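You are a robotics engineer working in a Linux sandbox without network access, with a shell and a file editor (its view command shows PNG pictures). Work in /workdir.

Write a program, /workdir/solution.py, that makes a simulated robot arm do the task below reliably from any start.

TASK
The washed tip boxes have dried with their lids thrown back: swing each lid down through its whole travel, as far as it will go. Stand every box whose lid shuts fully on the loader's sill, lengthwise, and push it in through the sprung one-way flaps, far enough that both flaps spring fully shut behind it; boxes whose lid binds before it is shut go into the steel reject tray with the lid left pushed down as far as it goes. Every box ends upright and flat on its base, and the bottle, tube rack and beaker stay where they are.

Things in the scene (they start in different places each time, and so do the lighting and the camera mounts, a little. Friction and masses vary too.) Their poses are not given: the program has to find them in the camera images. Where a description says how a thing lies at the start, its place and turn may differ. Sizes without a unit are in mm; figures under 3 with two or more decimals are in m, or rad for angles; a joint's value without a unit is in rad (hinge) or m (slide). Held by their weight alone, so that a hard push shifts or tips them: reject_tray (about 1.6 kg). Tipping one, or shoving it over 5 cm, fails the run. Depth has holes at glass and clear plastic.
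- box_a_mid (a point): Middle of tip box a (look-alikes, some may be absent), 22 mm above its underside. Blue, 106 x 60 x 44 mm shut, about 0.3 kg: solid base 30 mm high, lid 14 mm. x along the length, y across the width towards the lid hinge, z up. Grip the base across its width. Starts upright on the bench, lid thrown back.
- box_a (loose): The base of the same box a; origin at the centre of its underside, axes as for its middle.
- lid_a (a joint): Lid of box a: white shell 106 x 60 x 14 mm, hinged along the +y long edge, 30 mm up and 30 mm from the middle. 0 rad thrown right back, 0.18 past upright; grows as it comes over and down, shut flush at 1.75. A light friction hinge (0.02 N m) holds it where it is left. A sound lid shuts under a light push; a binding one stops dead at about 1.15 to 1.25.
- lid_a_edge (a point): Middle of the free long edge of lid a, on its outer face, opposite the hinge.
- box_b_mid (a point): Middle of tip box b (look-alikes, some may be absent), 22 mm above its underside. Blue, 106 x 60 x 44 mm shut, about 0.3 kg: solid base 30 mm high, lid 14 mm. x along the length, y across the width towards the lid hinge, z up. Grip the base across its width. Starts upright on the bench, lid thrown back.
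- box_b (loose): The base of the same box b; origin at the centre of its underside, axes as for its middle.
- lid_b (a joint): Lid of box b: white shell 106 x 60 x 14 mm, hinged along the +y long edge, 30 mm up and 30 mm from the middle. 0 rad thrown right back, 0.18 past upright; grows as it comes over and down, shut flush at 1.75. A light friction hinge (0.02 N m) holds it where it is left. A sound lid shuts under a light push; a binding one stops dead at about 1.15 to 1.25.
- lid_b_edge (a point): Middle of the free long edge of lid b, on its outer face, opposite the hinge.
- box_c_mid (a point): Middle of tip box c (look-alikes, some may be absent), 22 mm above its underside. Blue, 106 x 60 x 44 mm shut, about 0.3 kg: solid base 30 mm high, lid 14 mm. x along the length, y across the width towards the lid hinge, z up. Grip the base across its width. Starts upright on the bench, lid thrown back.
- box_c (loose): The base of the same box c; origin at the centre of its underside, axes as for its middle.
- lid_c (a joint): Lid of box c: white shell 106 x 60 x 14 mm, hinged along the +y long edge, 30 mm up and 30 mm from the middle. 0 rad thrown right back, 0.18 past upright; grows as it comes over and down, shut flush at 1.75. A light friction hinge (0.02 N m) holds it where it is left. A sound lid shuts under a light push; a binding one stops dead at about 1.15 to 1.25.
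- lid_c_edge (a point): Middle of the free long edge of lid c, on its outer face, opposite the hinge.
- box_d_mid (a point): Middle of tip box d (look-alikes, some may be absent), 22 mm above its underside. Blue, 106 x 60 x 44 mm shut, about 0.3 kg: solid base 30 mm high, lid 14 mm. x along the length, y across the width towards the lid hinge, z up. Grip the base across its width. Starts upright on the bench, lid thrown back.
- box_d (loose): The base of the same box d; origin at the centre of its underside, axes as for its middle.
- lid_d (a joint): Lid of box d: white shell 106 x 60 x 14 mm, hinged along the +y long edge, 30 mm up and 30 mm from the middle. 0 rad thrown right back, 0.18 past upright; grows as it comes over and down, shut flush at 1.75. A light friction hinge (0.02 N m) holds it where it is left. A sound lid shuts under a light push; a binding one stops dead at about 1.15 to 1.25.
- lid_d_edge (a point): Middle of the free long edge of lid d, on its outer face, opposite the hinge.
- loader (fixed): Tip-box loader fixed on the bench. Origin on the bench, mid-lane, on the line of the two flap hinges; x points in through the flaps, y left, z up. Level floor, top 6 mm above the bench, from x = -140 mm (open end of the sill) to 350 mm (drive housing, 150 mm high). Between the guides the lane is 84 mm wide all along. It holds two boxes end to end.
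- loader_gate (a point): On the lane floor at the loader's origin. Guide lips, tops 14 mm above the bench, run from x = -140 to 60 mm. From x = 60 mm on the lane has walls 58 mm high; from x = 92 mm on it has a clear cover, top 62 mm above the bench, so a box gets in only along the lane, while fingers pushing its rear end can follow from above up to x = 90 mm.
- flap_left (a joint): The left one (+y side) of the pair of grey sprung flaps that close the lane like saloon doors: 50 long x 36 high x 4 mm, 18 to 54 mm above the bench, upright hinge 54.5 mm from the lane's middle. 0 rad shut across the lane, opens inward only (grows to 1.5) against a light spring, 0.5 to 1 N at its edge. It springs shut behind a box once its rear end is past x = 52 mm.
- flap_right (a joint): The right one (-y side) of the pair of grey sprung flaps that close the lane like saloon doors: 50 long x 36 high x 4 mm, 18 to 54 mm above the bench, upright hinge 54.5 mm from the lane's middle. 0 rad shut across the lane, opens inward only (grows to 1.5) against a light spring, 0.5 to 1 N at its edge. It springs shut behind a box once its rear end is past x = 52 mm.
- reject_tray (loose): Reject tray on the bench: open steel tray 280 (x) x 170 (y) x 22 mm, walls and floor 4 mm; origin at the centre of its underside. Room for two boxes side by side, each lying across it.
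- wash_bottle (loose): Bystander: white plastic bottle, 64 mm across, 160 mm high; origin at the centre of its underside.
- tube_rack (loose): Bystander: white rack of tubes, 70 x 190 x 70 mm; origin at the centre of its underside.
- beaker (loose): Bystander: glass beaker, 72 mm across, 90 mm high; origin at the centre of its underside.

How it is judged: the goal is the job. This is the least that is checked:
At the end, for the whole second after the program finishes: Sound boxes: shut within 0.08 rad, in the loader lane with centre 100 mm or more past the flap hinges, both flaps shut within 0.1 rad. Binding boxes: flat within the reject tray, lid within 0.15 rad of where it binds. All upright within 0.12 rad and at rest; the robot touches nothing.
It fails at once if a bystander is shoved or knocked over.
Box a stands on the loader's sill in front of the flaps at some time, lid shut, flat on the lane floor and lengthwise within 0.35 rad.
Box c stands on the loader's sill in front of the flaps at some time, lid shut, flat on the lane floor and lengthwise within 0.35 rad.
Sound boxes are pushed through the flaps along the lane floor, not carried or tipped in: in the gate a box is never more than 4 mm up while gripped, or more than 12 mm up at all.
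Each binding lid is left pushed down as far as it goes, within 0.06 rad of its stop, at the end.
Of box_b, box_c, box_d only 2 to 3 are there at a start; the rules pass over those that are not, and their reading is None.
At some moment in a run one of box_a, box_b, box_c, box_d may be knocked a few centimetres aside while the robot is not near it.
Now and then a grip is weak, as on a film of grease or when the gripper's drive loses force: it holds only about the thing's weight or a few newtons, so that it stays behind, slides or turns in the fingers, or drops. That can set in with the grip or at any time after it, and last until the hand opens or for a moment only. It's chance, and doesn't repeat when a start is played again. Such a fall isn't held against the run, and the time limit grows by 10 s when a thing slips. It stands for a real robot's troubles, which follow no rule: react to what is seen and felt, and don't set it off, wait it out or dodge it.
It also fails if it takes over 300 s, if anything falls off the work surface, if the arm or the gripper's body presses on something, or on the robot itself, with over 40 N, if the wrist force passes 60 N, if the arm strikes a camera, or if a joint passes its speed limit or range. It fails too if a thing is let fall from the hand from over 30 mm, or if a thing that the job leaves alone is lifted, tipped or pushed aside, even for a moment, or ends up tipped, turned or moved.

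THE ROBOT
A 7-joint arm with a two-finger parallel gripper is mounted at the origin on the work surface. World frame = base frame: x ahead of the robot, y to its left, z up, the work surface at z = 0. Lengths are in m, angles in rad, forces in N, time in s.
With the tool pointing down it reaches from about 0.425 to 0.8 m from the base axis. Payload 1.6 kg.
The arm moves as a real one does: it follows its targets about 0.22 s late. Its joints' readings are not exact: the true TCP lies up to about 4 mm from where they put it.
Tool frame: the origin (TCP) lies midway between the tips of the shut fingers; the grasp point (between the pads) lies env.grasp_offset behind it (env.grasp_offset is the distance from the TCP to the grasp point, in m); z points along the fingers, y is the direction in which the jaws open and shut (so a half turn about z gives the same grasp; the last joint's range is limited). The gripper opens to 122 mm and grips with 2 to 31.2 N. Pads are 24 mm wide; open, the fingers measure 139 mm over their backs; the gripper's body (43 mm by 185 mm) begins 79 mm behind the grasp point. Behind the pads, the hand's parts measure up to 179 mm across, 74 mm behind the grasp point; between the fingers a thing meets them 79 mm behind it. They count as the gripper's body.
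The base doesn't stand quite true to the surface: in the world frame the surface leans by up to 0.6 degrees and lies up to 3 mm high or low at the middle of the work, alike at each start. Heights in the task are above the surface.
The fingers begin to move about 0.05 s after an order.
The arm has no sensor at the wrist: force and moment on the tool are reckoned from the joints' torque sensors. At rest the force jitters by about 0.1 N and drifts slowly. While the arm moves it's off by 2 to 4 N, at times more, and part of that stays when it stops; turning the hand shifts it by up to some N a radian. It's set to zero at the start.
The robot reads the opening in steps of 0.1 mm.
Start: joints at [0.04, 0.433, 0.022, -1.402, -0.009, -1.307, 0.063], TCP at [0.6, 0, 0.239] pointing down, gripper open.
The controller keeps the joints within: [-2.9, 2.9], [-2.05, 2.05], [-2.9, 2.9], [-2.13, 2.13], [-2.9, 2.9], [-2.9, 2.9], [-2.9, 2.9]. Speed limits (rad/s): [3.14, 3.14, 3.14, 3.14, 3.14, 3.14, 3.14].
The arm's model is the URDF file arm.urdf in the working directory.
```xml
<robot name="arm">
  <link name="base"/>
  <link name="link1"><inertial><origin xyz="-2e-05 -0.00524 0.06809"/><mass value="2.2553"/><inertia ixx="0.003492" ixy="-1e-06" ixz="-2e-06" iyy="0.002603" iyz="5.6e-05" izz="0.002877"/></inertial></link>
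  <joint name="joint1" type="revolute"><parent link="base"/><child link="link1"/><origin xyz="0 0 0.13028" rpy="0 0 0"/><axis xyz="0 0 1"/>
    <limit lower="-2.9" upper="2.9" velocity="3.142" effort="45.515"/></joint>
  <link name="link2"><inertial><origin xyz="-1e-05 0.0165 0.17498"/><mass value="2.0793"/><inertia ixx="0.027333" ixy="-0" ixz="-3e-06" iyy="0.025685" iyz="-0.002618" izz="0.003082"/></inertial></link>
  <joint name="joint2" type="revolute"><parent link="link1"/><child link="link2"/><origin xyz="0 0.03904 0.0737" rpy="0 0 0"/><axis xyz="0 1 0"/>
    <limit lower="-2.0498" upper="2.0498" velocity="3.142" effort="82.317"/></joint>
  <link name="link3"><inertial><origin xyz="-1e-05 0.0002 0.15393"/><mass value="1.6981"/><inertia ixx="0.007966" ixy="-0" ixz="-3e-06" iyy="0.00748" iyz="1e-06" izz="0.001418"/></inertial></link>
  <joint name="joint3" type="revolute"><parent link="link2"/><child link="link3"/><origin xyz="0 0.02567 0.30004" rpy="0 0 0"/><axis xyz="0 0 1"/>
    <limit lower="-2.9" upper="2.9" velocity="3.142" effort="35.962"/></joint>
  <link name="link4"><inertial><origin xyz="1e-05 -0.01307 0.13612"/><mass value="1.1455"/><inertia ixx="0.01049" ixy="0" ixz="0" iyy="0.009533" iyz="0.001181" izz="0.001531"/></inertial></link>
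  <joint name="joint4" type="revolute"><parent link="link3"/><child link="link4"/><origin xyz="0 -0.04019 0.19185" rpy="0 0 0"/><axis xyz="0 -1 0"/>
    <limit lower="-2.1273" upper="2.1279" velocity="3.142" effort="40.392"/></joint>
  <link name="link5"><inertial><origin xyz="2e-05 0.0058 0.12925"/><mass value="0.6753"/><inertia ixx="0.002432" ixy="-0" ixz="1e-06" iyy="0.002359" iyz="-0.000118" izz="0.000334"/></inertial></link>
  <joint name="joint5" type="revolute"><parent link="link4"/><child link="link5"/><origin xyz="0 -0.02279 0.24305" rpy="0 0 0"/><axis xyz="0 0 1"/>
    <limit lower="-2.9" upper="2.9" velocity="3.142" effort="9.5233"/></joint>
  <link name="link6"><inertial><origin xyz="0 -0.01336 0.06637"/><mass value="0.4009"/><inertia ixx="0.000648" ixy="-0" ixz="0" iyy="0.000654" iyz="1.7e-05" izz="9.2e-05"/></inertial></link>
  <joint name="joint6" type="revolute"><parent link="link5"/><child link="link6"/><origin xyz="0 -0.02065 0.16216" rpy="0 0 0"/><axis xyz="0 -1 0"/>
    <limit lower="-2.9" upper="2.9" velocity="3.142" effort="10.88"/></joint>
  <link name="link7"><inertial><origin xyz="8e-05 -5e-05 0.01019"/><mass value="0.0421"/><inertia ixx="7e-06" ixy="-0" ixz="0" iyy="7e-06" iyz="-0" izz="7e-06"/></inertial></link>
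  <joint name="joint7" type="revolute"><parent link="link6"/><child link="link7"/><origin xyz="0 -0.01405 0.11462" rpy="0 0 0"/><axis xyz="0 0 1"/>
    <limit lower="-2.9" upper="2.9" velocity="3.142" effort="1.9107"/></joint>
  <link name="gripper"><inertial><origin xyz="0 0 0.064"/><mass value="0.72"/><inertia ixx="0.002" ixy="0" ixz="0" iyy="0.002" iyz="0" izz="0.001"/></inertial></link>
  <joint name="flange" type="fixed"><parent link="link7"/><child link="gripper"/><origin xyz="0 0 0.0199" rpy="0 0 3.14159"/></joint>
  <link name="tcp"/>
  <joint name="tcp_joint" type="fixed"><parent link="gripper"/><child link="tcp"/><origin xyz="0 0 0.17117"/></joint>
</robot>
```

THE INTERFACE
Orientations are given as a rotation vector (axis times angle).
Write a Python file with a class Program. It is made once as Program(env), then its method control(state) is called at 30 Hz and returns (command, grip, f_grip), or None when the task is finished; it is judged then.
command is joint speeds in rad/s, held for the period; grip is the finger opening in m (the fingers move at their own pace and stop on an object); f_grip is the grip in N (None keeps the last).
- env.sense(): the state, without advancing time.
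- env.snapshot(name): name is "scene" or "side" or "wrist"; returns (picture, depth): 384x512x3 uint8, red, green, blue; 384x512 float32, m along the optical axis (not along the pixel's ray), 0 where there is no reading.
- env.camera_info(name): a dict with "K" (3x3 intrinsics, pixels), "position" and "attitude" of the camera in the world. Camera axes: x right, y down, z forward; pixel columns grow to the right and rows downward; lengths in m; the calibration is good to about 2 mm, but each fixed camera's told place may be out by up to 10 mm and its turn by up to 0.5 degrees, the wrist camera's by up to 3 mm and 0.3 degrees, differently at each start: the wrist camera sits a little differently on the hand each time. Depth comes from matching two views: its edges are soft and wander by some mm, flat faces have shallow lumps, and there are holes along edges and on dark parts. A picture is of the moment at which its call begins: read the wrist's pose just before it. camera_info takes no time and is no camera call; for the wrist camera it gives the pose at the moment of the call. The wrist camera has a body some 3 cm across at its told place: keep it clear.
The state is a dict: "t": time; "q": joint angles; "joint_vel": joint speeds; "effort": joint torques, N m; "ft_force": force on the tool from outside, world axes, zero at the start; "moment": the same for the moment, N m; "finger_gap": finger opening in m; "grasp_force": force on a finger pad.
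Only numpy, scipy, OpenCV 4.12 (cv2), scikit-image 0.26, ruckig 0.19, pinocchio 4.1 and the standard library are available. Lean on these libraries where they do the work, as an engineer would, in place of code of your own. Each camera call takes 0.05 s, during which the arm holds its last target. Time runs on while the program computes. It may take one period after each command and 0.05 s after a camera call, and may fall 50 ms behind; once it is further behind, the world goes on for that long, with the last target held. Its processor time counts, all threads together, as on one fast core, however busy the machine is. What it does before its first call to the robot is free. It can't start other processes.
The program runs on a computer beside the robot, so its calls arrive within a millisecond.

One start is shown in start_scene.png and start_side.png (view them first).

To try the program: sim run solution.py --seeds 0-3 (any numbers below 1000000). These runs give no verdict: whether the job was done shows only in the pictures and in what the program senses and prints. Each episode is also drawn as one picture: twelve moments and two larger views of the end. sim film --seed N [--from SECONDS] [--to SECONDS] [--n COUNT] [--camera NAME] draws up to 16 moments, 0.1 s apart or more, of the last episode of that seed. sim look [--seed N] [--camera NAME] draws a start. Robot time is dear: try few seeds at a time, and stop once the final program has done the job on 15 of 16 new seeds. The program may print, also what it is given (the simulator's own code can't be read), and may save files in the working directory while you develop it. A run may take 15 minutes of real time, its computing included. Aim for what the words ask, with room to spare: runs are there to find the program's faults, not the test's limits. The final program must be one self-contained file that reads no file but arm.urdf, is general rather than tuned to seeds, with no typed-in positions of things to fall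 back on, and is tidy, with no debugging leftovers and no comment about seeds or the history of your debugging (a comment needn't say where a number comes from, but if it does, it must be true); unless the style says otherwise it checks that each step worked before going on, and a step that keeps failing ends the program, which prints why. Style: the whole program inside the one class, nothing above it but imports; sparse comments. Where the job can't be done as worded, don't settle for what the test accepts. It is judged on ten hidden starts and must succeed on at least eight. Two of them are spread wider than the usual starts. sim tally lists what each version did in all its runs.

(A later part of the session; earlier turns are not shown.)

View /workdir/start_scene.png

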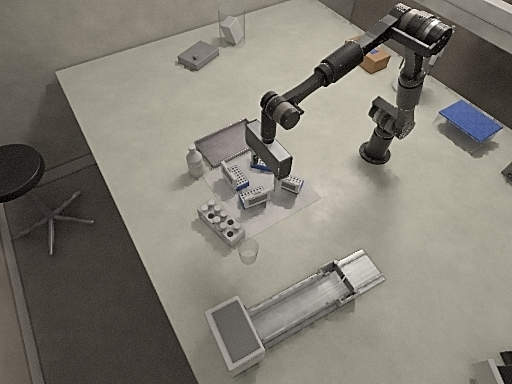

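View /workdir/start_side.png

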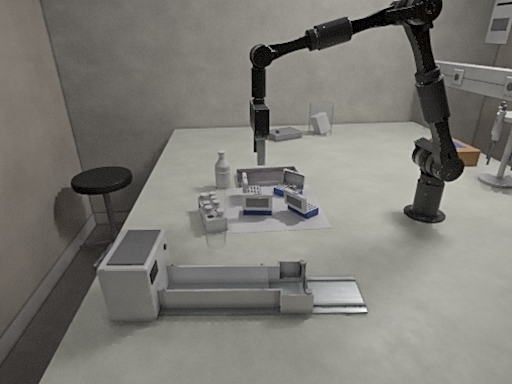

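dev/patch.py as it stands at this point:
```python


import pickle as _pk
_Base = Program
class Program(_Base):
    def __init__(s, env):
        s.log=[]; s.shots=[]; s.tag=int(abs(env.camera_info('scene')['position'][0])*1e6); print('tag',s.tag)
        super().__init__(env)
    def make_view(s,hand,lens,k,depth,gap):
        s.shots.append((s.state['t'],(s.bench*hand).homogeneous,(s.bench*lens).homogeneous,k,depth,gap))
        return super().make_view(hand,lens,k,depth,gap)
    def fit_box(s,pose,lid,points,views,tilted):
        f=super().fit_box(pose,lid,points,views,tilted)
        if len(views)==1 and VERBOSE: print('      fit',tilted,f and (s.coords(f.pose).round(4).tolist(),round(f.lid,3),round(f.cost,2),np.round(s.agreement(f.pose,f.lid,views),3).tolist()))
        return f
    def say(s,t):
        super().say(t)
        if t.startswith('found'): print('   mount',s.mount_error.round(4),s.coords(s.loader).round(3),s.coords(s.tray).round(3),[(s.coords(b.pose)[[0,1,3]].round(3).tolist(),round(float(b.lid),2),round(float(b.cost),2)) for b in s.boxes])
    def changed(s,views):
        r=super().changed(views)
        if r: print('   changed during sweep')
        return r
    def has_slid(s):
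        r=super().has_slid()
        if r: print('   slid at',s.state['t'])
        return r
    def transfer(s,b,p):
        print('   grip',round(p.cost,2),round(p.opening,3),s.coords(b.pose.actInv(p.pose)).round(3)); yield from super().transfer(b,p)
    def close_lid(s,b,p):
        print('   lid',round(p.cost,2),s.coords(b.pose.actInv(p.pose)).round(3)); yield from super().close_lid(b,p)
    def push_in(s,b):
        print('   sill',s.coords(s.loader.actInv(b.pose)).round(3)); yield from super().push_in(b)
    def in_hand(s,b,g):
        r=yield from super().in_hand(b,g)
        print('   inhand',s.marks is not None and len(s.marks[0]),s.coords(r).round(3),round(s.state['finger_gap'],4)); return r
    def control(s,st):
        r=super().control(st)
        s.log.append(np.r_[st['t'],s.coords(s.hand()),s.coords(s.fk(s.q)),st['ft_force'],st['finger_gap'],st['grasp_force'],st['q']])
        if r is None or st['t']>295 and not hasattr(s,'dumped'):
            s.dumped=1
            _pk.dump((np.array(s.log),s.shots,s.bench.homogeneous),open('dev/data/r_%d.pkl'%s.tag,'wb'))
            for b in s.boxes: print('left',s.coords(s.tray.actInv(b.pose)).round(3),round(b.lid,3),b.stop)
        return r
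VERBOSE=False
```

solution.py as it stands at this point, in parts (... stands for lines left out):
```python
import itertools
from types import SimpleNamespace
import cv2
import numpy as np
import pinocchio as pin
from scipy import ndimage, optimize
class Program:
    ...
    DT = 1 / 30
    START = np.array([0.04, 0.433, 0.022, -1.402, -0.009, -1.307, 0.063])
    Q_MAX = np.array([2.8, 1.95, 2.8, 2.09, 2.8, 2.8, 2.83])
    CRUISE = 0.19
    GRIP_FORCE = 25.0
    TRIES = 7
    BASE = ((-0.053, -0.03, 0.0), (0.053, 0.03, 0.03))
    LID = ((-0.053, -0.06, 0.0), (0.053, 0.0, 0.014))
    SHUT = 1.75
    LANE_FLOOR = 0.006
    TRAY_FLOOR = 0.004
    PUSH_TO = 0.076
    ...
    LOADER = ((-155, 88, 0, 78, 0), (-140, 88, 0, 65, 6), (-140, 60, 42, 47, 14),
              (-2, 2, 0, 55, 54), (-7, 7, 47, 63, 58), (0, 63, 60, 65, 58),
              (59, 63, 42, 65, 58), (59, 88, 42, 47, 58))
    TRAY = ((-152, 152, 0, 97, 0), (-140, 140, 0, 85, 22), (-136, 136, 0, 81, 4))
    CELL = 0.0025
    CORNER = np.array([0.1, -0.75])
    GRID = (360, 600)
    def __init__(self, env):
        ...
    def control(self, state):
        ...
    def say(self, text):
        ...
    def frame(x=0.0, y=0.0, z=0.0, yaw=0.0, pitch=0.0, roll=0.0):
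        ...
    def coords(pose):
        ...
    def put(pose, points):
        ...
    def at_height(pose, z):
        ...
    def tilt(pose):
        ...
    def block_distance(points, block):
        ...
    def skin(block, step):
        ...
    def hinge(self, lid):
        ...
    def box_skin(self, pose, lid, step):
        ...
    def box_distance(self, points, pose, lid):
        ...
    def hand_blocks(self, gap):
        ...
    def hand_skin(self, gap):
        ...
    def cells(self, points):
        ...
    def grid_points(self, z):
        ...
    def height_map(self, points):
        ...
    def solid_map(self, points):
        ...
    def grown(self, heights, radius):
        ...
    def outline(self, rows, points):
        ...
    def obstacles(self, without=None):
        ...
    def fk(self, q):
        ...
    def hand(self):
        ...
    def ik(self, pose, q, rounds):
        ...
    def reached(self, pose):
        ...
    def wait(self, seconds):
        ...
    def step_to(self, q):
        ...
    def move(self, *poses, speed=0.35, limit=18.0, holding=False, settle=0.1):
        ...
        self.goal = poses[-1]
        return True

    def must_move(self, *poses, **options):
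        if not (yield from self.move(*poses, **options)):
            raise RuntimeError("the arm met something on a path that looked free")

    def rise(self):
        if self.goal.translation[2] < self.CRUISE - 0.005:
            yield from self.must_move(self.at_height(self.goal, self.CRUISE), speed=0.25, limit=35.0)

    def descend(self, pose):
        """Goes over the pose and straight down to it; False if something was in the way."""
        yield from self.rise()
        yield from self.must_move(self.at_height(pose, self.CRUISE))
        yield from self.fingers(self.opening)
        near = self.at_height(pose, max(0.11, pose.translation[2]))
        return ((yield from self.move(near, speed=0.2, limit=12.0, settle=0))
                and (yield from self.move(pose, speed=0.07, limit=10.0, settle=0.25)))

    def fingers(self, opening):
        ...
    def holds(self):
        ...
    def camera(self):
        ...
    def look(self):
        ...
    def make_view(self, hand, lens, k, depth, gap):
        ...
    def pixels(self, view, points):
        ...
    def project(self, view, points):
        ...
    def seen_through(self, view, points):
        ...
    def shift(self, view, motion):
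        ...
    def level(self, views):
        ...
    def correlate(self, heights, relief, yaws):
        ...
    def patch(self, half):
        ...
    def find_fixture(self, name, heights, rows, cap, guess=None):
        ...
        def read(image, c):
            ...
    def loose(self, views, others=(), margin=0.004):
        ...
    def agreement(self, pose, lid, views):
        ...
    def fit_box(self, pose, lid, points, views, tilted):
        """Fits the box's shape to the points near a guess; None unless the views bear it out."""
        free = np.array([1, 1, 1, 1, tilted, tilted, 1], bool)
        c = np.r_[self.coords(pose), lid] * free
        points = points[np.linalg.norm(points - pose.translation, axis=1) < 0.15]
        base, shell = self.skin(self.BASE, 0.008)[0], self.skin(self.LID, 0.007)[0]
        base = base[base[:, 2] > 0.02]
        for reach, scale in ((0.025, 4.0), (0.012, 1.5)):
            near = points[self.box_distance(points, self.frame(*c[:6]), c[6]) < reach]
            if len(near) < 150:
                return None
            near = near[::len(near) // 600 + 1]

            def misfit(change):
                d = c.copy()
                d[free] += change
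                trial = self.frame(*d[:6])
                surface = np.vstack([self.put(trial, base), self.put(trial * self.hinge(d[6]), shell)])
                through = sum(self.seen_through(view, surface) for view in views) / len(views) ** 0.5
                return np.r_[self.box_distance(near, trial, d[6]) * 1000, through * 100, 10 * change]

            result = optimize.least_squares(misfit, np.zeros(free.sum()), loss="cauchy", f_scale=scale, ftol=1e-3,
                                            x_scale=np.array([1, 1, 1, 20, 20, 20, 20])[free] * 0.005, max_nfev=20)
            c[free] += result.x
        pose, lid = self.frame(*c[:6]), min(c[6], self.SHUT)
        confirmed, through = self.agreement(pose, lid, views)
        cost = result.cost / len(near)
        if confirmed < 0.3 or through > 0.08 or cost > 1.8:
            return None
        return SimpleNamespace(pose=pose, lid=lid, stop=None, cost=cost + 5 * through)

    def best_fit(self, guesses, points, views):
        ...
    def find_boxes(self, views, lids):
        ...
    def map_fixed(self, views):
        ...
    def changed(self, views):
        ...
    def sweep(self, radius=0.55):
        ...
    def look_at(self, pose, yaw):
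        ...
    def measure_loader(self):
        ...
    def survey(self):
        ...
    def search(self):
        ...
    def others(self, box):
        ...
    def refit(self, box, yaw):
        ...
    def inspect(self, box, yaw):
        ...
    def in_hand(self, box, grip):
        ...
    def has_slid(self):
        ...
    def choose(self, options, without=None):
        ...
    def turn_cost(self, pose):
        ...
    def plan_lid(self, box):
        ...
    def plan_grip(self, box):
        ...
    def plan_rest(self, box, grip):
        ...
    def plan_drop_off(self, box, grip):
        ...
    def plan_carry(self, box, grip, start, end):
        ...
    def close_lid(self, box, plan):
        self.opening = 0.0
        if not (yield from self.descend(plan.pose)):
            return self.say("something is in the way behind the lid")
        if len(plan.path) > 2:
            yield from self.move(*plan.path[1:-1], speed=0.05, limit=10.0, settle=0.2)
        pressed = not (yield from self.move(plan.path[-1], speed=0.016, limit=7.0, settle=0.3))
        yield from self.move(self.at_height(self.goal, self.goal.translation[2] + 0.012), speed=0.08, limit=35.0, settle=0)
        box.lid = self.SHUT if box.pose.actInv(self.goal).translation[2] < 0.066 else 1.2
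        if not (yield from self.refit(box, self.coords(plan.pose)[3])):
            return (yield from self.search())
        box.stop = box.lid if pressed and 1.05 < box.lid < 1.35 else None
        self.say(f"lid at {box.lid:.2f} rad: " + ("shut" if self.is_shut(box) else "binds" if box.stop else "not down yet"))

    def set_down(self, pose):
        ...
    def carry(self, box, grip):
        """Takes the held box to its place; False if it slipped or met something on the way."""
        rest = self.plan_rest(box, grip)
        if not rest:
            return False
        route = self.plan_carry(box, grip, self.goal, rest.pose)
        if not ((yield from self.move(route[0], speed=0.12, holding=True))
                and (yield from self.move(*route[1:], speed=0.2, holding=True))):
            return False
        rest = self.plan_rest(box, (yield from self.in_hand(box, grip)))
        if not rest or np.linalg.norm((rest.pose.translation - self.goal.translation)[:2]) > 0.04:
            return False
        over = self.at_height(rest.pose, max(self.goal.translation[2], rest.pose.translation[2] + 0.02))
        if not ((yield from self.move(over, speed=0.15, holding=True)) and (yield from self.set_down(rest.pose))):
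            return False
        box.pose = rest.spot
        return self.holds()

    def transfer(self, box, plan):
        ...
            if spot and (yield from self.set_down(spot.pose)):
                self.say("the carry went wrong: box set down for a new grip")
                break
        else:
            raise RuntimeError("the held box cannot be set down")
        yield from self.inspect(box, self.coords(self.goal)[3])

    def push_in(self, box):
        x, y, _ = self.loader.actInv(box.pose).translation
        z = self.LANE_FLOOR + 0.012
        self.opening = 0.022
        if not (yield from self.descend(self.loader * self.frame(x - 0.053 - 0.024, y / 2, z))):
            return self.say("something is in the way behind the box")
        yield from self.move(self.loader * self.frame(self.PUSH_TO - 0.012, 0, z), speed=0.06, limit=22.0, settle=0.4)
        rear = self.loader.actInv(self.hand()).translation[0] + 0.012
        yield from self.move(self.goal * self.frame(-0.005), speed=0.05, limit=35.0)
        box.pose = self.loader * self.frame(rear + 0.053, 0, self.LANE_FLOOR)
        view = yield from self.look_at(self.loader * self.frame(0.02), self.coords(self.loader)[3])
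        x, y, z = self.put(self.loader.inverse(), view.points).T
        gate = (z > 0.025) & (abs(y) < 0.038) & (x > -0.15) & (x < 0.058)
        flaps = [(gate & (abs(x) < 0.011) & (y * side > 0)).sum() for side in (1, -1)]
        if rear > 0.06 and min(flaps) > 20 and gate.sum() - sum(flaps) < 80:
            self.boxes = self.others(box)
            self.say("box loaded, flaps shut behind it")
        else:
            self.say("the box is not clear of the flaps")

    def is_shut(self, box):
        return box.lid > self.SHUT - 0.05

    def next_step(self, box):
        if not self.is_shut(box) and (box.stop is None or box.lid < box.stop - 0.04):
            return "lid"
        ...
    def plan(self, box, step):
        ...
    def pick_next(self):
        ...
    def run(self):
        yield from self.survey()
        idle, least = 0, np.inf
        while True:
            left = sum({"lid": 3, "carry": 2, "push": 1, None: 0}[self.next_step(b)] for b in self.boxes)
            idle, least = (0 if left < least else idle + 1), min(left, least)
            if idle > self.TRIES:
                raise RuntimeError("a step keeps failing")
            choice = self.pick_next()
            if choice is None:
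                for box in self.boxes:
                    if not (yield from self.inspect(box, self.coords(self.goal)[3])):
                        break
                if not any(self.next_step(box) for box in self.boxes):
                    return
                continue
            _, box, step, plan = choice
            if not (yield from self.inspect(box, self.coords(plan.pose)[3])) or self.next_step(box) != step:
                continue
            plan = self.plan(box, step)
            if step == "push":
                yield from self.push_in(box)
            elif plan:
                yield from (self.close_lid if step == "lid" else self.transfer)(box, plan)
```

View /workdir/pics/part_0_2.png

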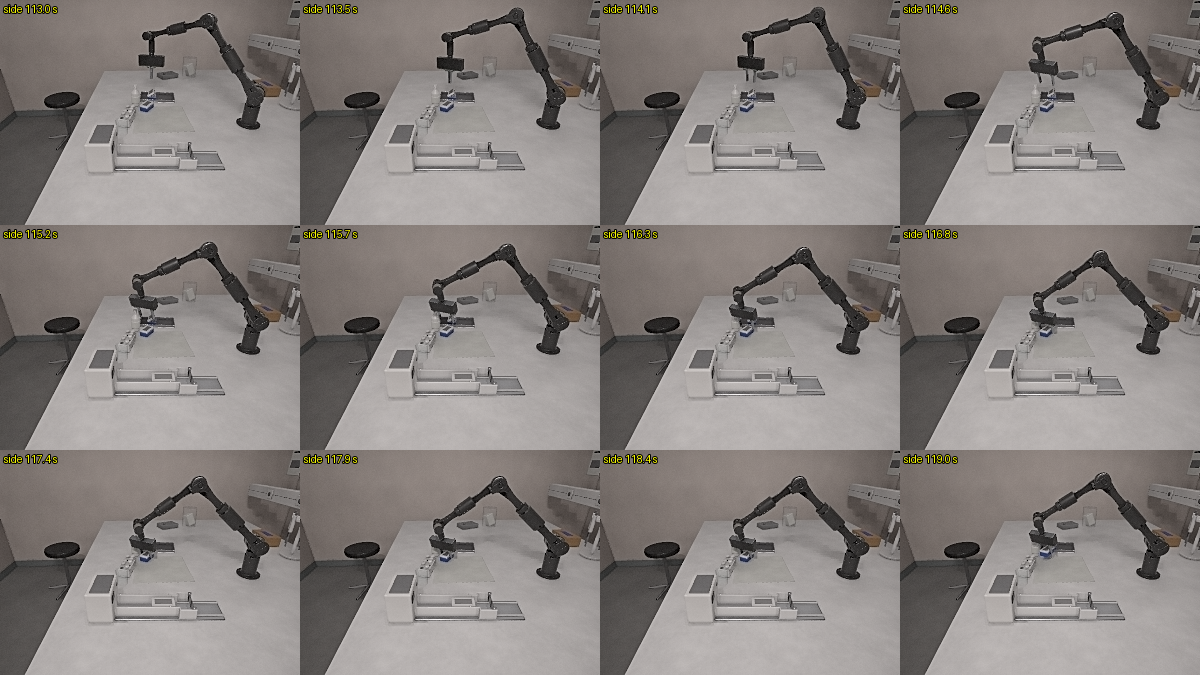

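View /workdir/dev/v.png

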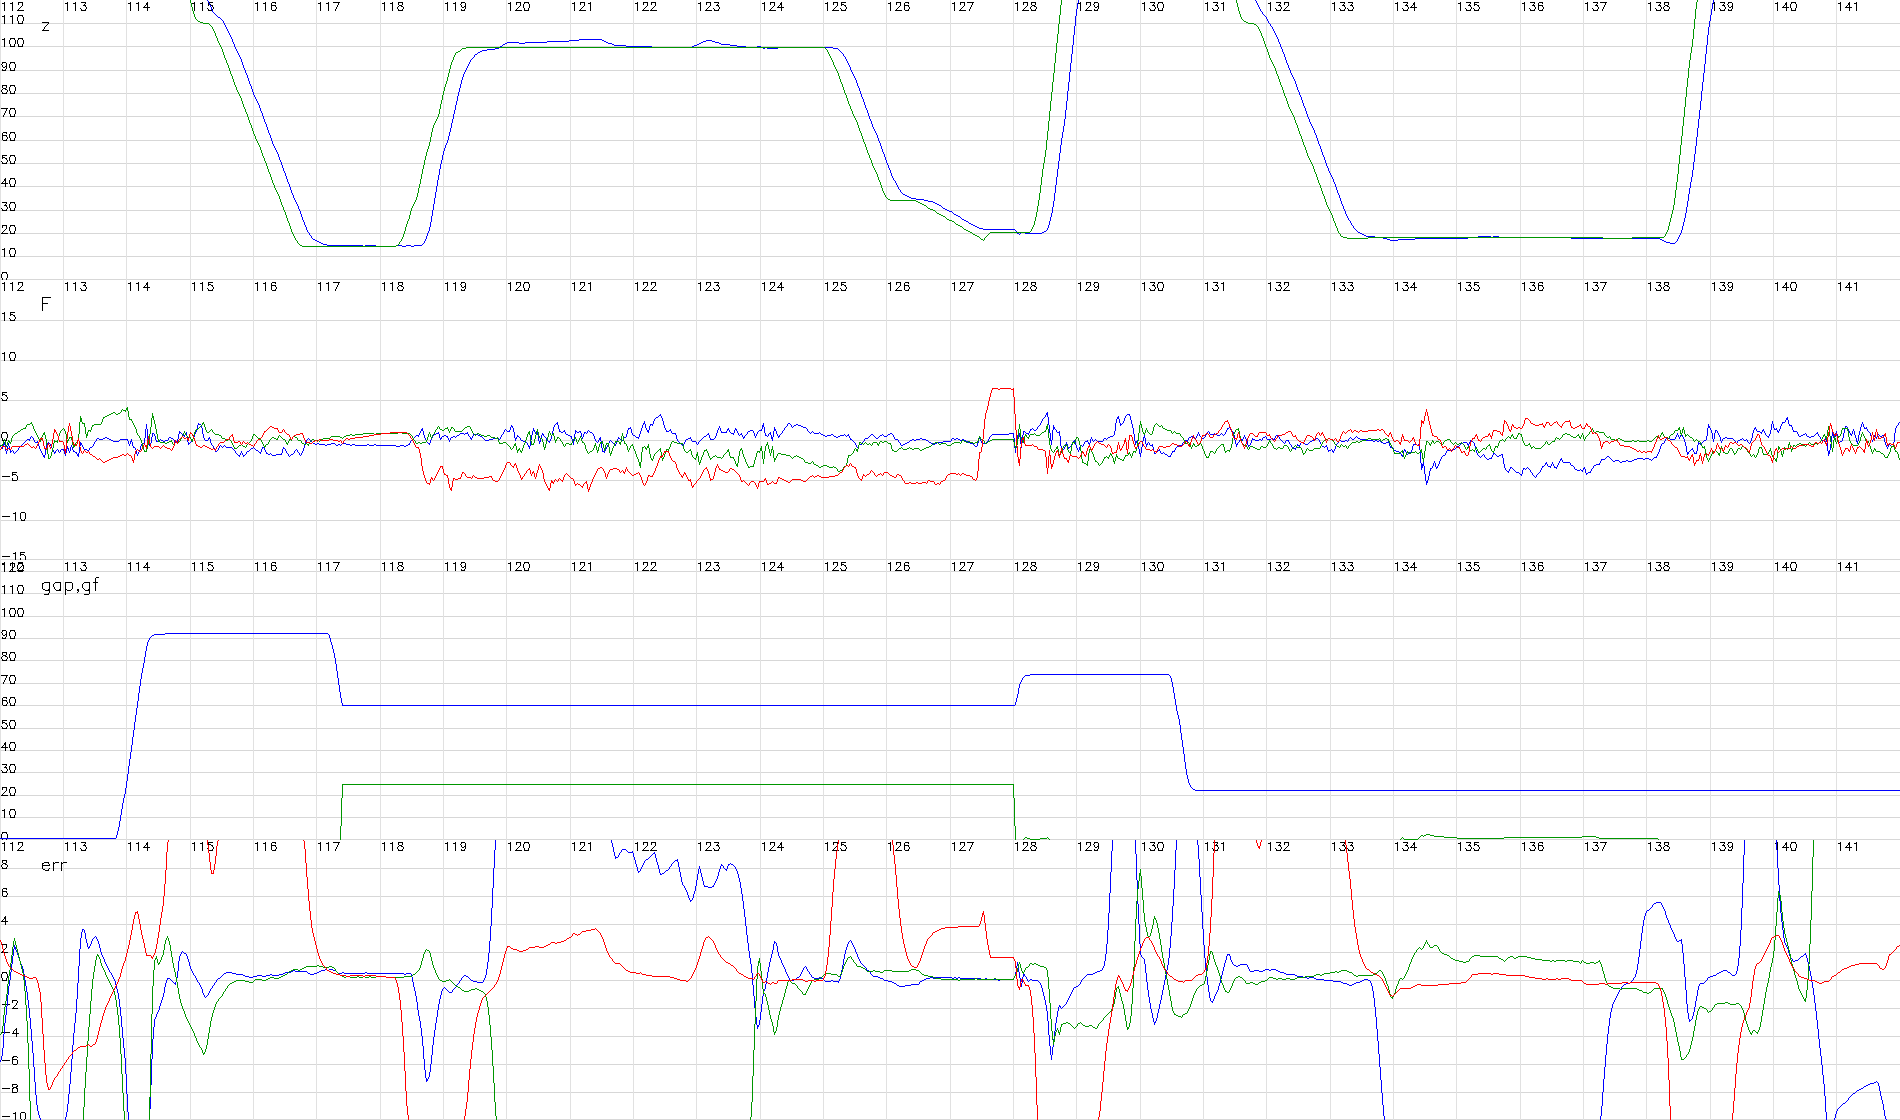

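```bash
cd /workdir; python - <<'E'
s=open('solution.py').read()
def rep(a,b):
    global s
    assert s.count(a)==1,a
    s=s.replace(a,b)
def between(a,b,new):
    global s
    i=s.index(a); j=s.index(b,i); s=s[:i]+new+s[j:]
between("    def rise(self)","    def descend",'''    def lift(self, z, speed, **options):
        """Straight up, gently at first: on a brisk start the joints break away unevenly and the hand swerves."""
        low = self.goal.translation[2]
        if low < 0.15 and not (yield from self.move(self.at_height(self.goal, low + 0.012), speed=0.04, settle=0, **options)):
            return False
        return (yield from self.move(self.at_height(self.goal, z), speed=speed, **options))

    def rise(self):
        if self.goal.translation[2] < self.CRUISE - 0.005 and not (yield from self.lift(self.CRUISE, 0.2, limit=35.0)):
            raise RuntimeError("the hand is caught")

''')
rep('''        yield from self.move(self.at_height(self.goal, self.goal.translation[2] + 0.012), speed=0.08, limit=35.0, settle=0)
        box.lid = self.SHUT if box.pose.actInv(self.goal).translation[2] < 0.066 else 1.2
''','''        box.lid = self.SHUT if box.pose.actInv(self.hand()).translation[2] < 0.056 else 1.2
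''')
rep("(yield from self.move(route[0], speed=0.12, holding=True))","(yield from self.lift(route[0].translation[2], 0.12, holding=True))")
rep("c = np.r_[self.coords(pose), lid] * free","c = np.r_[self.coords(pose), min(lid, self.SHUT - 0.01)] * free")
rep('''            result = optimize.least_squares(misfit, np.zeros(free.sum()), loss="cauchy", f_scale=scale, ftol=1e-3,
                                            x_scale=np.array([1, 1, 1, 20, 20, 20, 20])[free] * 0.005, max_nfev=20)
''','''            steps = np.array([0.005] * 3 + [0.1] * 4)[free]
            most = np.r_[np.full(6, np.inf), max(self.SHUT - c[6], 1e-6)][free]
            result = optimize.least_squares(misfit, np.zeros(free.sum()), bounds=(-np.inf, most), loss="cauchy",
                                            f_scale=scale, x_scale=steps, ftol=1e-3, max_nfev=20)
''')
rep("min(c[6], self.SHUT)\n","c[6]\n")
between("    def push_in","    def is_shut",'''    def push(self, rear, y):
        """Pushes along the lane from behind a box's rear end; returns how far the rear end got."""
        z = self.LANE_FLOOR + 0.012
        self.opening = 0.022
        if not (yield from self.descend(self.loader * self.frame(rear - 0.024, y, z))):
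            return rear
        yield from self.move(self.loader * self.frame(self.PUSH_TO - 0.012, 0, z), speed=0.06, limit=22.0, settle=0.4)
        rear = self.loader.actInv(self.hand()).translation[0] + 0.012
        yield from self.move(self.goal * self.frame(-0.005), speed=0.05, limit=35.0)
        return rear

    def check_gate(self):
        """Whether both flaps are shut, and where anything short of the lane's walls begins (None if nothing)."""
        view = yield from self.look_at(self.loader * self.frame(0.02), self.coords(self.loader)[3])
        x, y, z = self.put(self.loader.inverse(), view.points).T
        gate = (z > 0.025) & (abs(y) < 0.038) & (x > -0.15) & (x < 0.062)
        shut = all((gate & (abs(x) < 0.011) & (y * side > 0)).sum() > 20 for side in (1, -1))
        things = x[gate & (abs(x) > 0.011)]
        return shut, np.percentile(things, 2) if len(things) > 80 else None

    def load(self, box):
        x, y, _ = self.loader.actInv(box.pose).translation
        rear = yield from self.push(x - 0.053, y / 2)
        box.pose = self.loader * self.frame(rear + 0.053, 0, self.LANE_FLOOR)
        if rear > 0.045 and (yield from self.clear_gate()):
            self.boxes = self.others(box)
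            self.say("box loaded, flaps shut behind it")
        else:
            self.say("the box is not clear of the flaps")

    def clear_gate(self):
        """True once the flaps are shut and the last box is well past them; pushes it on if it is not."""
        for _ in range(3):
            shut, rear = yield from self.check_gate()
            if rear is None or rear < 0.035:
                return shut and rear is None
            yield from self.push(rear, 0)
        return False

''')
rep("yield from self.push_in(box)","yield from self.load(box)")
rep('''            if choice is None:
''','''            if choice is None:
                if not (yield from self.clear_gate()):
                    self.say("the loader's gate is not clear")
''')
open('solution.py','w').write(s)
s=open('dev/patch.py').read()
s=s.replace("push_in","load")
s=s.replace("import pickle as _pk","import pickle as _pk\nnp.set_printoptions(suppress=True)")
open('dev/patch.py','w').write(s)
E
cat > dev/inject.py <<'E'

_B2=Program
class Program(_B2):
    n=0; until=-1; armed=None
    def carry(s,b,g):
        s.armed=None
        if s.fresh:
            s.n+=1; s.fresh=False; s.p0=s.hand().translation.copy()
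            s.armed=PLAN[s.tag%2].get(s.n)
        return (yield from super().carry(b,g))
    def transfer(s,b,p):
        s.fresh=True; s.cur=b; yield from super().transfer(b,p)
    def control(s,st):
        r=super().control(st)
        if r is None: return r
        p=s.hand().translation
        if s.armed:
            kind,dur=s.armed
            loc=(s.loader if s.cur.stop is None else s.tray).actInv(s.hand()).translation
            edge=(abs(loc[1])<0.06 and abs(loc[0]+0.06)<0.15) if s.cur.stop is None else (abs(loc[1])<0.125 and abs(loc[0])<0.17)
            if kind=='lift' or kind=='mid' and np.linalg.norm((p-s.p0)[:2])>0.05 or kind=='edge' and edge:
                s.until=st['t']+dur; s.g0=st['finger_gap']; print('   INJECT',s.armed,st['t'],p.round(3)); s.armed=None
        if st['t']<s.until and s.opening==0: return r[0],s.g0+0.002,2.0
        return r
PLAN=[{1:('lift',1.5),3:('mid',0.06),5:('edge',0.3),7:('edge',0.3)},{1:('edge',0.3),3:('edge',0.3),5:('mid',0.03),7:('mid',0.1)}]
E
cat solution.py dev/patch.py dev/inject.py > dev/di.py; time sim run dev/di.py --seeds 0-1
```

```text
seed 0: ran (196.86 s, 9.21 s of it while the program computed)
  peaks (forces smoothed over 0.04 s; joint_speed as a share of its limit): {'wrist_N': 20.7, 'joint_speed': 0.56}
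  printed:
    tag 955809
     12.5 s  found the loader, the tray and 4 boxes
       mount [-0.0032 -0.0008  0.    ] [ 0.573  0.327  0.    -0.099  0.     0.   ] [ 0.477 -0.361  0.    -3.075  0.     0.   ] [([0.416, -0.166, 0.134], 0.26, 0.69), ([0.501, 0.036, -2.612], 0.28, 0.82), ([0.63, -0.076, 0.481], 0.27, 0.66), ([0.673, -0.193, 1.605], 0.16, 0.71)]
       lid 0.06 [ 0.     0.059  0.078  3.142 -0.     0.   ]
     27.5 s  lid at 1.75 rad: shut
       lid 0.05 [-0.     0.062  0.078  0.    -0.     0.   ]
     37.4 s  lid at 1.25 rad: binds
       lid 0.05 [-0.     0.06   0.078  0.    -0.     0.   ]
     48.5 s  lid at 1.75 rad: shut
       lid 0.12 [ 0.     0.066  0.077  3.142 -0.     0.   ]
     58.9 s  lid at 1.15 rad: binds
     59.9 s  a box has moved: searching
       grip 0.04 0.092 [-0.     0.     0.009  0.    -0.     0.   ]
       inhand 95 [ 0.001 -0.    -0.009 -0.007  0.002  0.005] 0.0599
       INJECT ('edge', 0.3) 78.45 [0.491 0.275 0.052]
       slid at 78.7167
       inhand 70 [ 0.004  0.008 -0.043  0.023  0.008 -0.15 ] 0.0275
     81.0 s  the carry went wrong: box set down for a new grip
       sill [-0.065  0.012  0.008 -0.006  0.     0.   ]
     95.1 s  box loaded, flaps shut behind it
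       grip 0.13 0.1 [ 0.     0.004  0.009  3.142 -0.     0.   ]
       inhand 94 [-0.     0.002 -0.009  3.146 -0.004 -0.005] 0.0663
       inhand 93 [-0.     0.002 -0.009  3.148 -0.003 -0.005] 0.0663
    109.4 s  box stood in the tray
       grip 0.06 0.099 [-0.     0.003  0.009  0.    -0.     0.   ]
       inhand 102 [ 0.    -0.003 -0.009  0.005  0.007  0.017] 0.0653
       INJECT ('edge', 0.3) 120.675 [ 0.581 -0.232  0.061]
       slid at 120.7417
       inhand 94 [-0.037 -0.004 -0.043 -0.136 -0.255  0.012] 0.057
       slid at 123.125
       inhand 118 [-0.027  0.013 -0.055 -0.101 -0.339  0.506] 0.057
    125.5 s  the carry went wrong: box set down for a new grip
       lid 0.12 [-0.     0.028  0.084  0.     0.     0.   ]
    136.4 s  lid at 1.24 rad: binds
       grip 0.11 0.099 [0.    0.003 0.009 0.    0.    0.   ]
       inhand 96 [-0.001 -0.003 -0.009  0.006  0.012  0.023] 0.0651
       inhand 95 [-0.001 -0.003 -0.009  0.01   0.013  0.012] 0.0651
    148.1 s  box stood in the tray
       grip 0.05 0.092 [ 0.     0.     0.009  3.142 -0.     0.   ]
       inhand 100 [ 0.001 -0.001 -0.009 -3.141 -0.002  0.005] 0.0599
       INJECT ('mid', 0.03) 158.1167 [ 0.43  -0.11   0.051]
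       slid at 158.3833
       inhand 101 [ 0.001 -0.001 -0.022 -3.131 -0.003  0.003] 0.0599
    161.7 s  the carry went wrong: box set down for a new grip
       grip 0.04 0.092 [ 0.     0.     0.009  3.142 -0.     0.   ]
       inhand 97 [-0.    -0.001 -0.009 -3.144  0.009  0.006] 0.0599
       inhand 95 [ 0.    -0.001 -0.009 -3.147  0.009  0.018] 0.0599
    177.2 s  box stood on the sill
       sill [-0.07  -0.002  0.008 -3.151 -0.     0.   ]
    190.7 s  box loaded, flaps shut behind it
    195.5 s  finished
    left [-0.066  0.001  0.006  1.578 -0.     0.   ] 1.249 1.2393426719850646
    left [ 0.064  0.002  0.006 -1.57   0.     0.   ] 1.16 1.1476476302514718
seed 1: ran (215.48 s, 12.0 s of it while the program computed)
  peaks (forces smoothed over 0.04 s; joint_speed as a share of its limit): {'wrist_N': 25.35, 'joint_speed': 0.55}
  printed:
    tag 960612
     12.5 s  found the loader, the tray and 4 boxes
       mount [-0.0026  0.0016  0.    ] [ 0.494  0.276  0.     0.276 -0.     0.   ] [ 0.524 -0.487  0.    -0.03   0.     0.   ] [([0.613, -0.148, 0.527], 0.37, 0.57), ([0.623, -0.301, -0.582], 0.12, 0.83), ([0.424, -0.127, 2.43], 0.12, 0.8), ([0.324, -0.312, -1.816], 0.23, 0.49)]
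       lid 0.1 [-0.     0.071  0.075  3.142 -0.     0.   ]
     27.3 s  lid at 1.25 rad: binds
       lid 0.07 [-0.     0.053  0.079  0.    -0.     0.   ]
     38.3 s  lid at 1.75 rad: shut
       lid 0.02 [-0.     0.068  0.076  0.    -0.     0.   ]
     49.6 s  lid at 1.75 rad: shut
     51.4 s  a box has moved: searching
       lid 0.2 [ 0.     0.064  0.077  3.142 -0.     0.   ]
     71.0 s  lid at 1.15 rad: binds
       grip 0.21 0.1 [-0.     0.004  0.009  3.142 -0.     0.   ]
       inhand 94 [ 0.002  0.002 -0.009  3.137 -0.007  0.01 ] 0.0664
       INJECT ('lift', 1.5) 76.175 [ 0.326 -0.312  0.01 ]
       slid at 77.2583
       inhand 112 [ 0.002  0.009 -0.033  3.134 -0.005  0.015] 0.0549
     79.7 s  the carry went wrong: box set down for a new grip
       grip 0.23 0.1 [ 0.     0.004  0.009  3.142 -0.     0.   ]
       inhand 92 [ 0.002  0.003 -0.008  3.135 -0.016  0.012] 0.0663
       inhand 91 [ 0.002  0.002 -0.009  3.139 -0.011  0.012] 0.0663
     95.4 s  box stood in the tray
       grip 0.07 0.092 [-0.     0.     0.009  3.142 -0.     0.   ]
       inhand 95 [ 0.001 -0.    -0.008 -3.136 -0.003  0.007] 0.0599
       INJECT ('mid', 0.06) 105.6667 [ 0.551 -0.059  0.051]
       slid at 105.9333
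    106.3 s  the box slipped from the fingers
       grip 0.03 0.092 [ 0.     0.     0.009  3.142 -0.     0.   ]
       inhand 93 [ 0.001 -0.001 -0.009 -3.129 -0.003  0.007] 0.0599
       inhand 96 [ 0.001 -0.    -0.009 -3.128 -0.003  0.009] 0.0599
    121.7 s  box stood on the sill
       sill [-0.071 -0.002  0.008 -3.156 -0.     0.   ]
    135.2 s  box loaded, flaps shut behind it
       grip 0.09 0.099 [-0.     0.003  0.009  3.142 -0.     0.   ]
       inhand 96 [-0.001  0.001 -0.009  3.156  0.015  0.011] 0.0653
       INJECT ('edge', 0.3) 144.7417 [ 0.447 -0.363  0.058]
       slid at 145.0083
       inhand False [-0.001  0.001 -0.009  3.156  0.015  0.011] 0.0005
    145.7 s  the box slipped from the fingers
    148.8 s  a box has moved: searching
       lid 0.22 [ 0.     0.006  0.081  0.    -0.     0.   ]
    167.3 s  lid at 1.25 rad: binds
       grip 0.22 0.099 [0.    0.003 0.009 0.    0.    0.   ]
       inhand 107 [ 0.    -0.003 -0.008  0.002 -0.006  0.006] 0.0654
       inhand 99 [ 0.    -0.003 -0.008  0.006 -0.004  0.011] 0.0654
    179.0 s  box stood in the tray
       grip 0.01 0.092 [-0.     0.     0.009  0.    -0.     0.   ]
       inhand 102 [ 0.001  0.    -0.009  0.004  0.001  0.   ] 0.0599
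       INJECT ('edge', 0.3) 192.3833 [0.431 0.198 0.054]
       slid at 192.6167
       inhand 79 [ 0.     0.002 -0.042  0.024  0.008 -0.173] 0.0369
    194.8 s  the carry went wrong: box set down for a new grip
       sill [-0.07   0.009  0.008  0.049 -0.     0.   ]
    209.0 s  box loaded, flaps shut behind it
    214.1 s  finished
    left [ 0.064 -0.001  0.005 -1.577  0.     0.   ] 1.143 1.149560401594453
    left [-0.065 -0.002  0.006 -4.722 -0.     0.   ] 1.259 1.248889734034926
seed 0 drawn, picture: /workdir/pics/film_11_0.png
seed 1 drawn, picture: /workdir/pics/film_11_1.png
2 run

real	6m48.123s
user	0m0.058s
sys	0m0.016s
```

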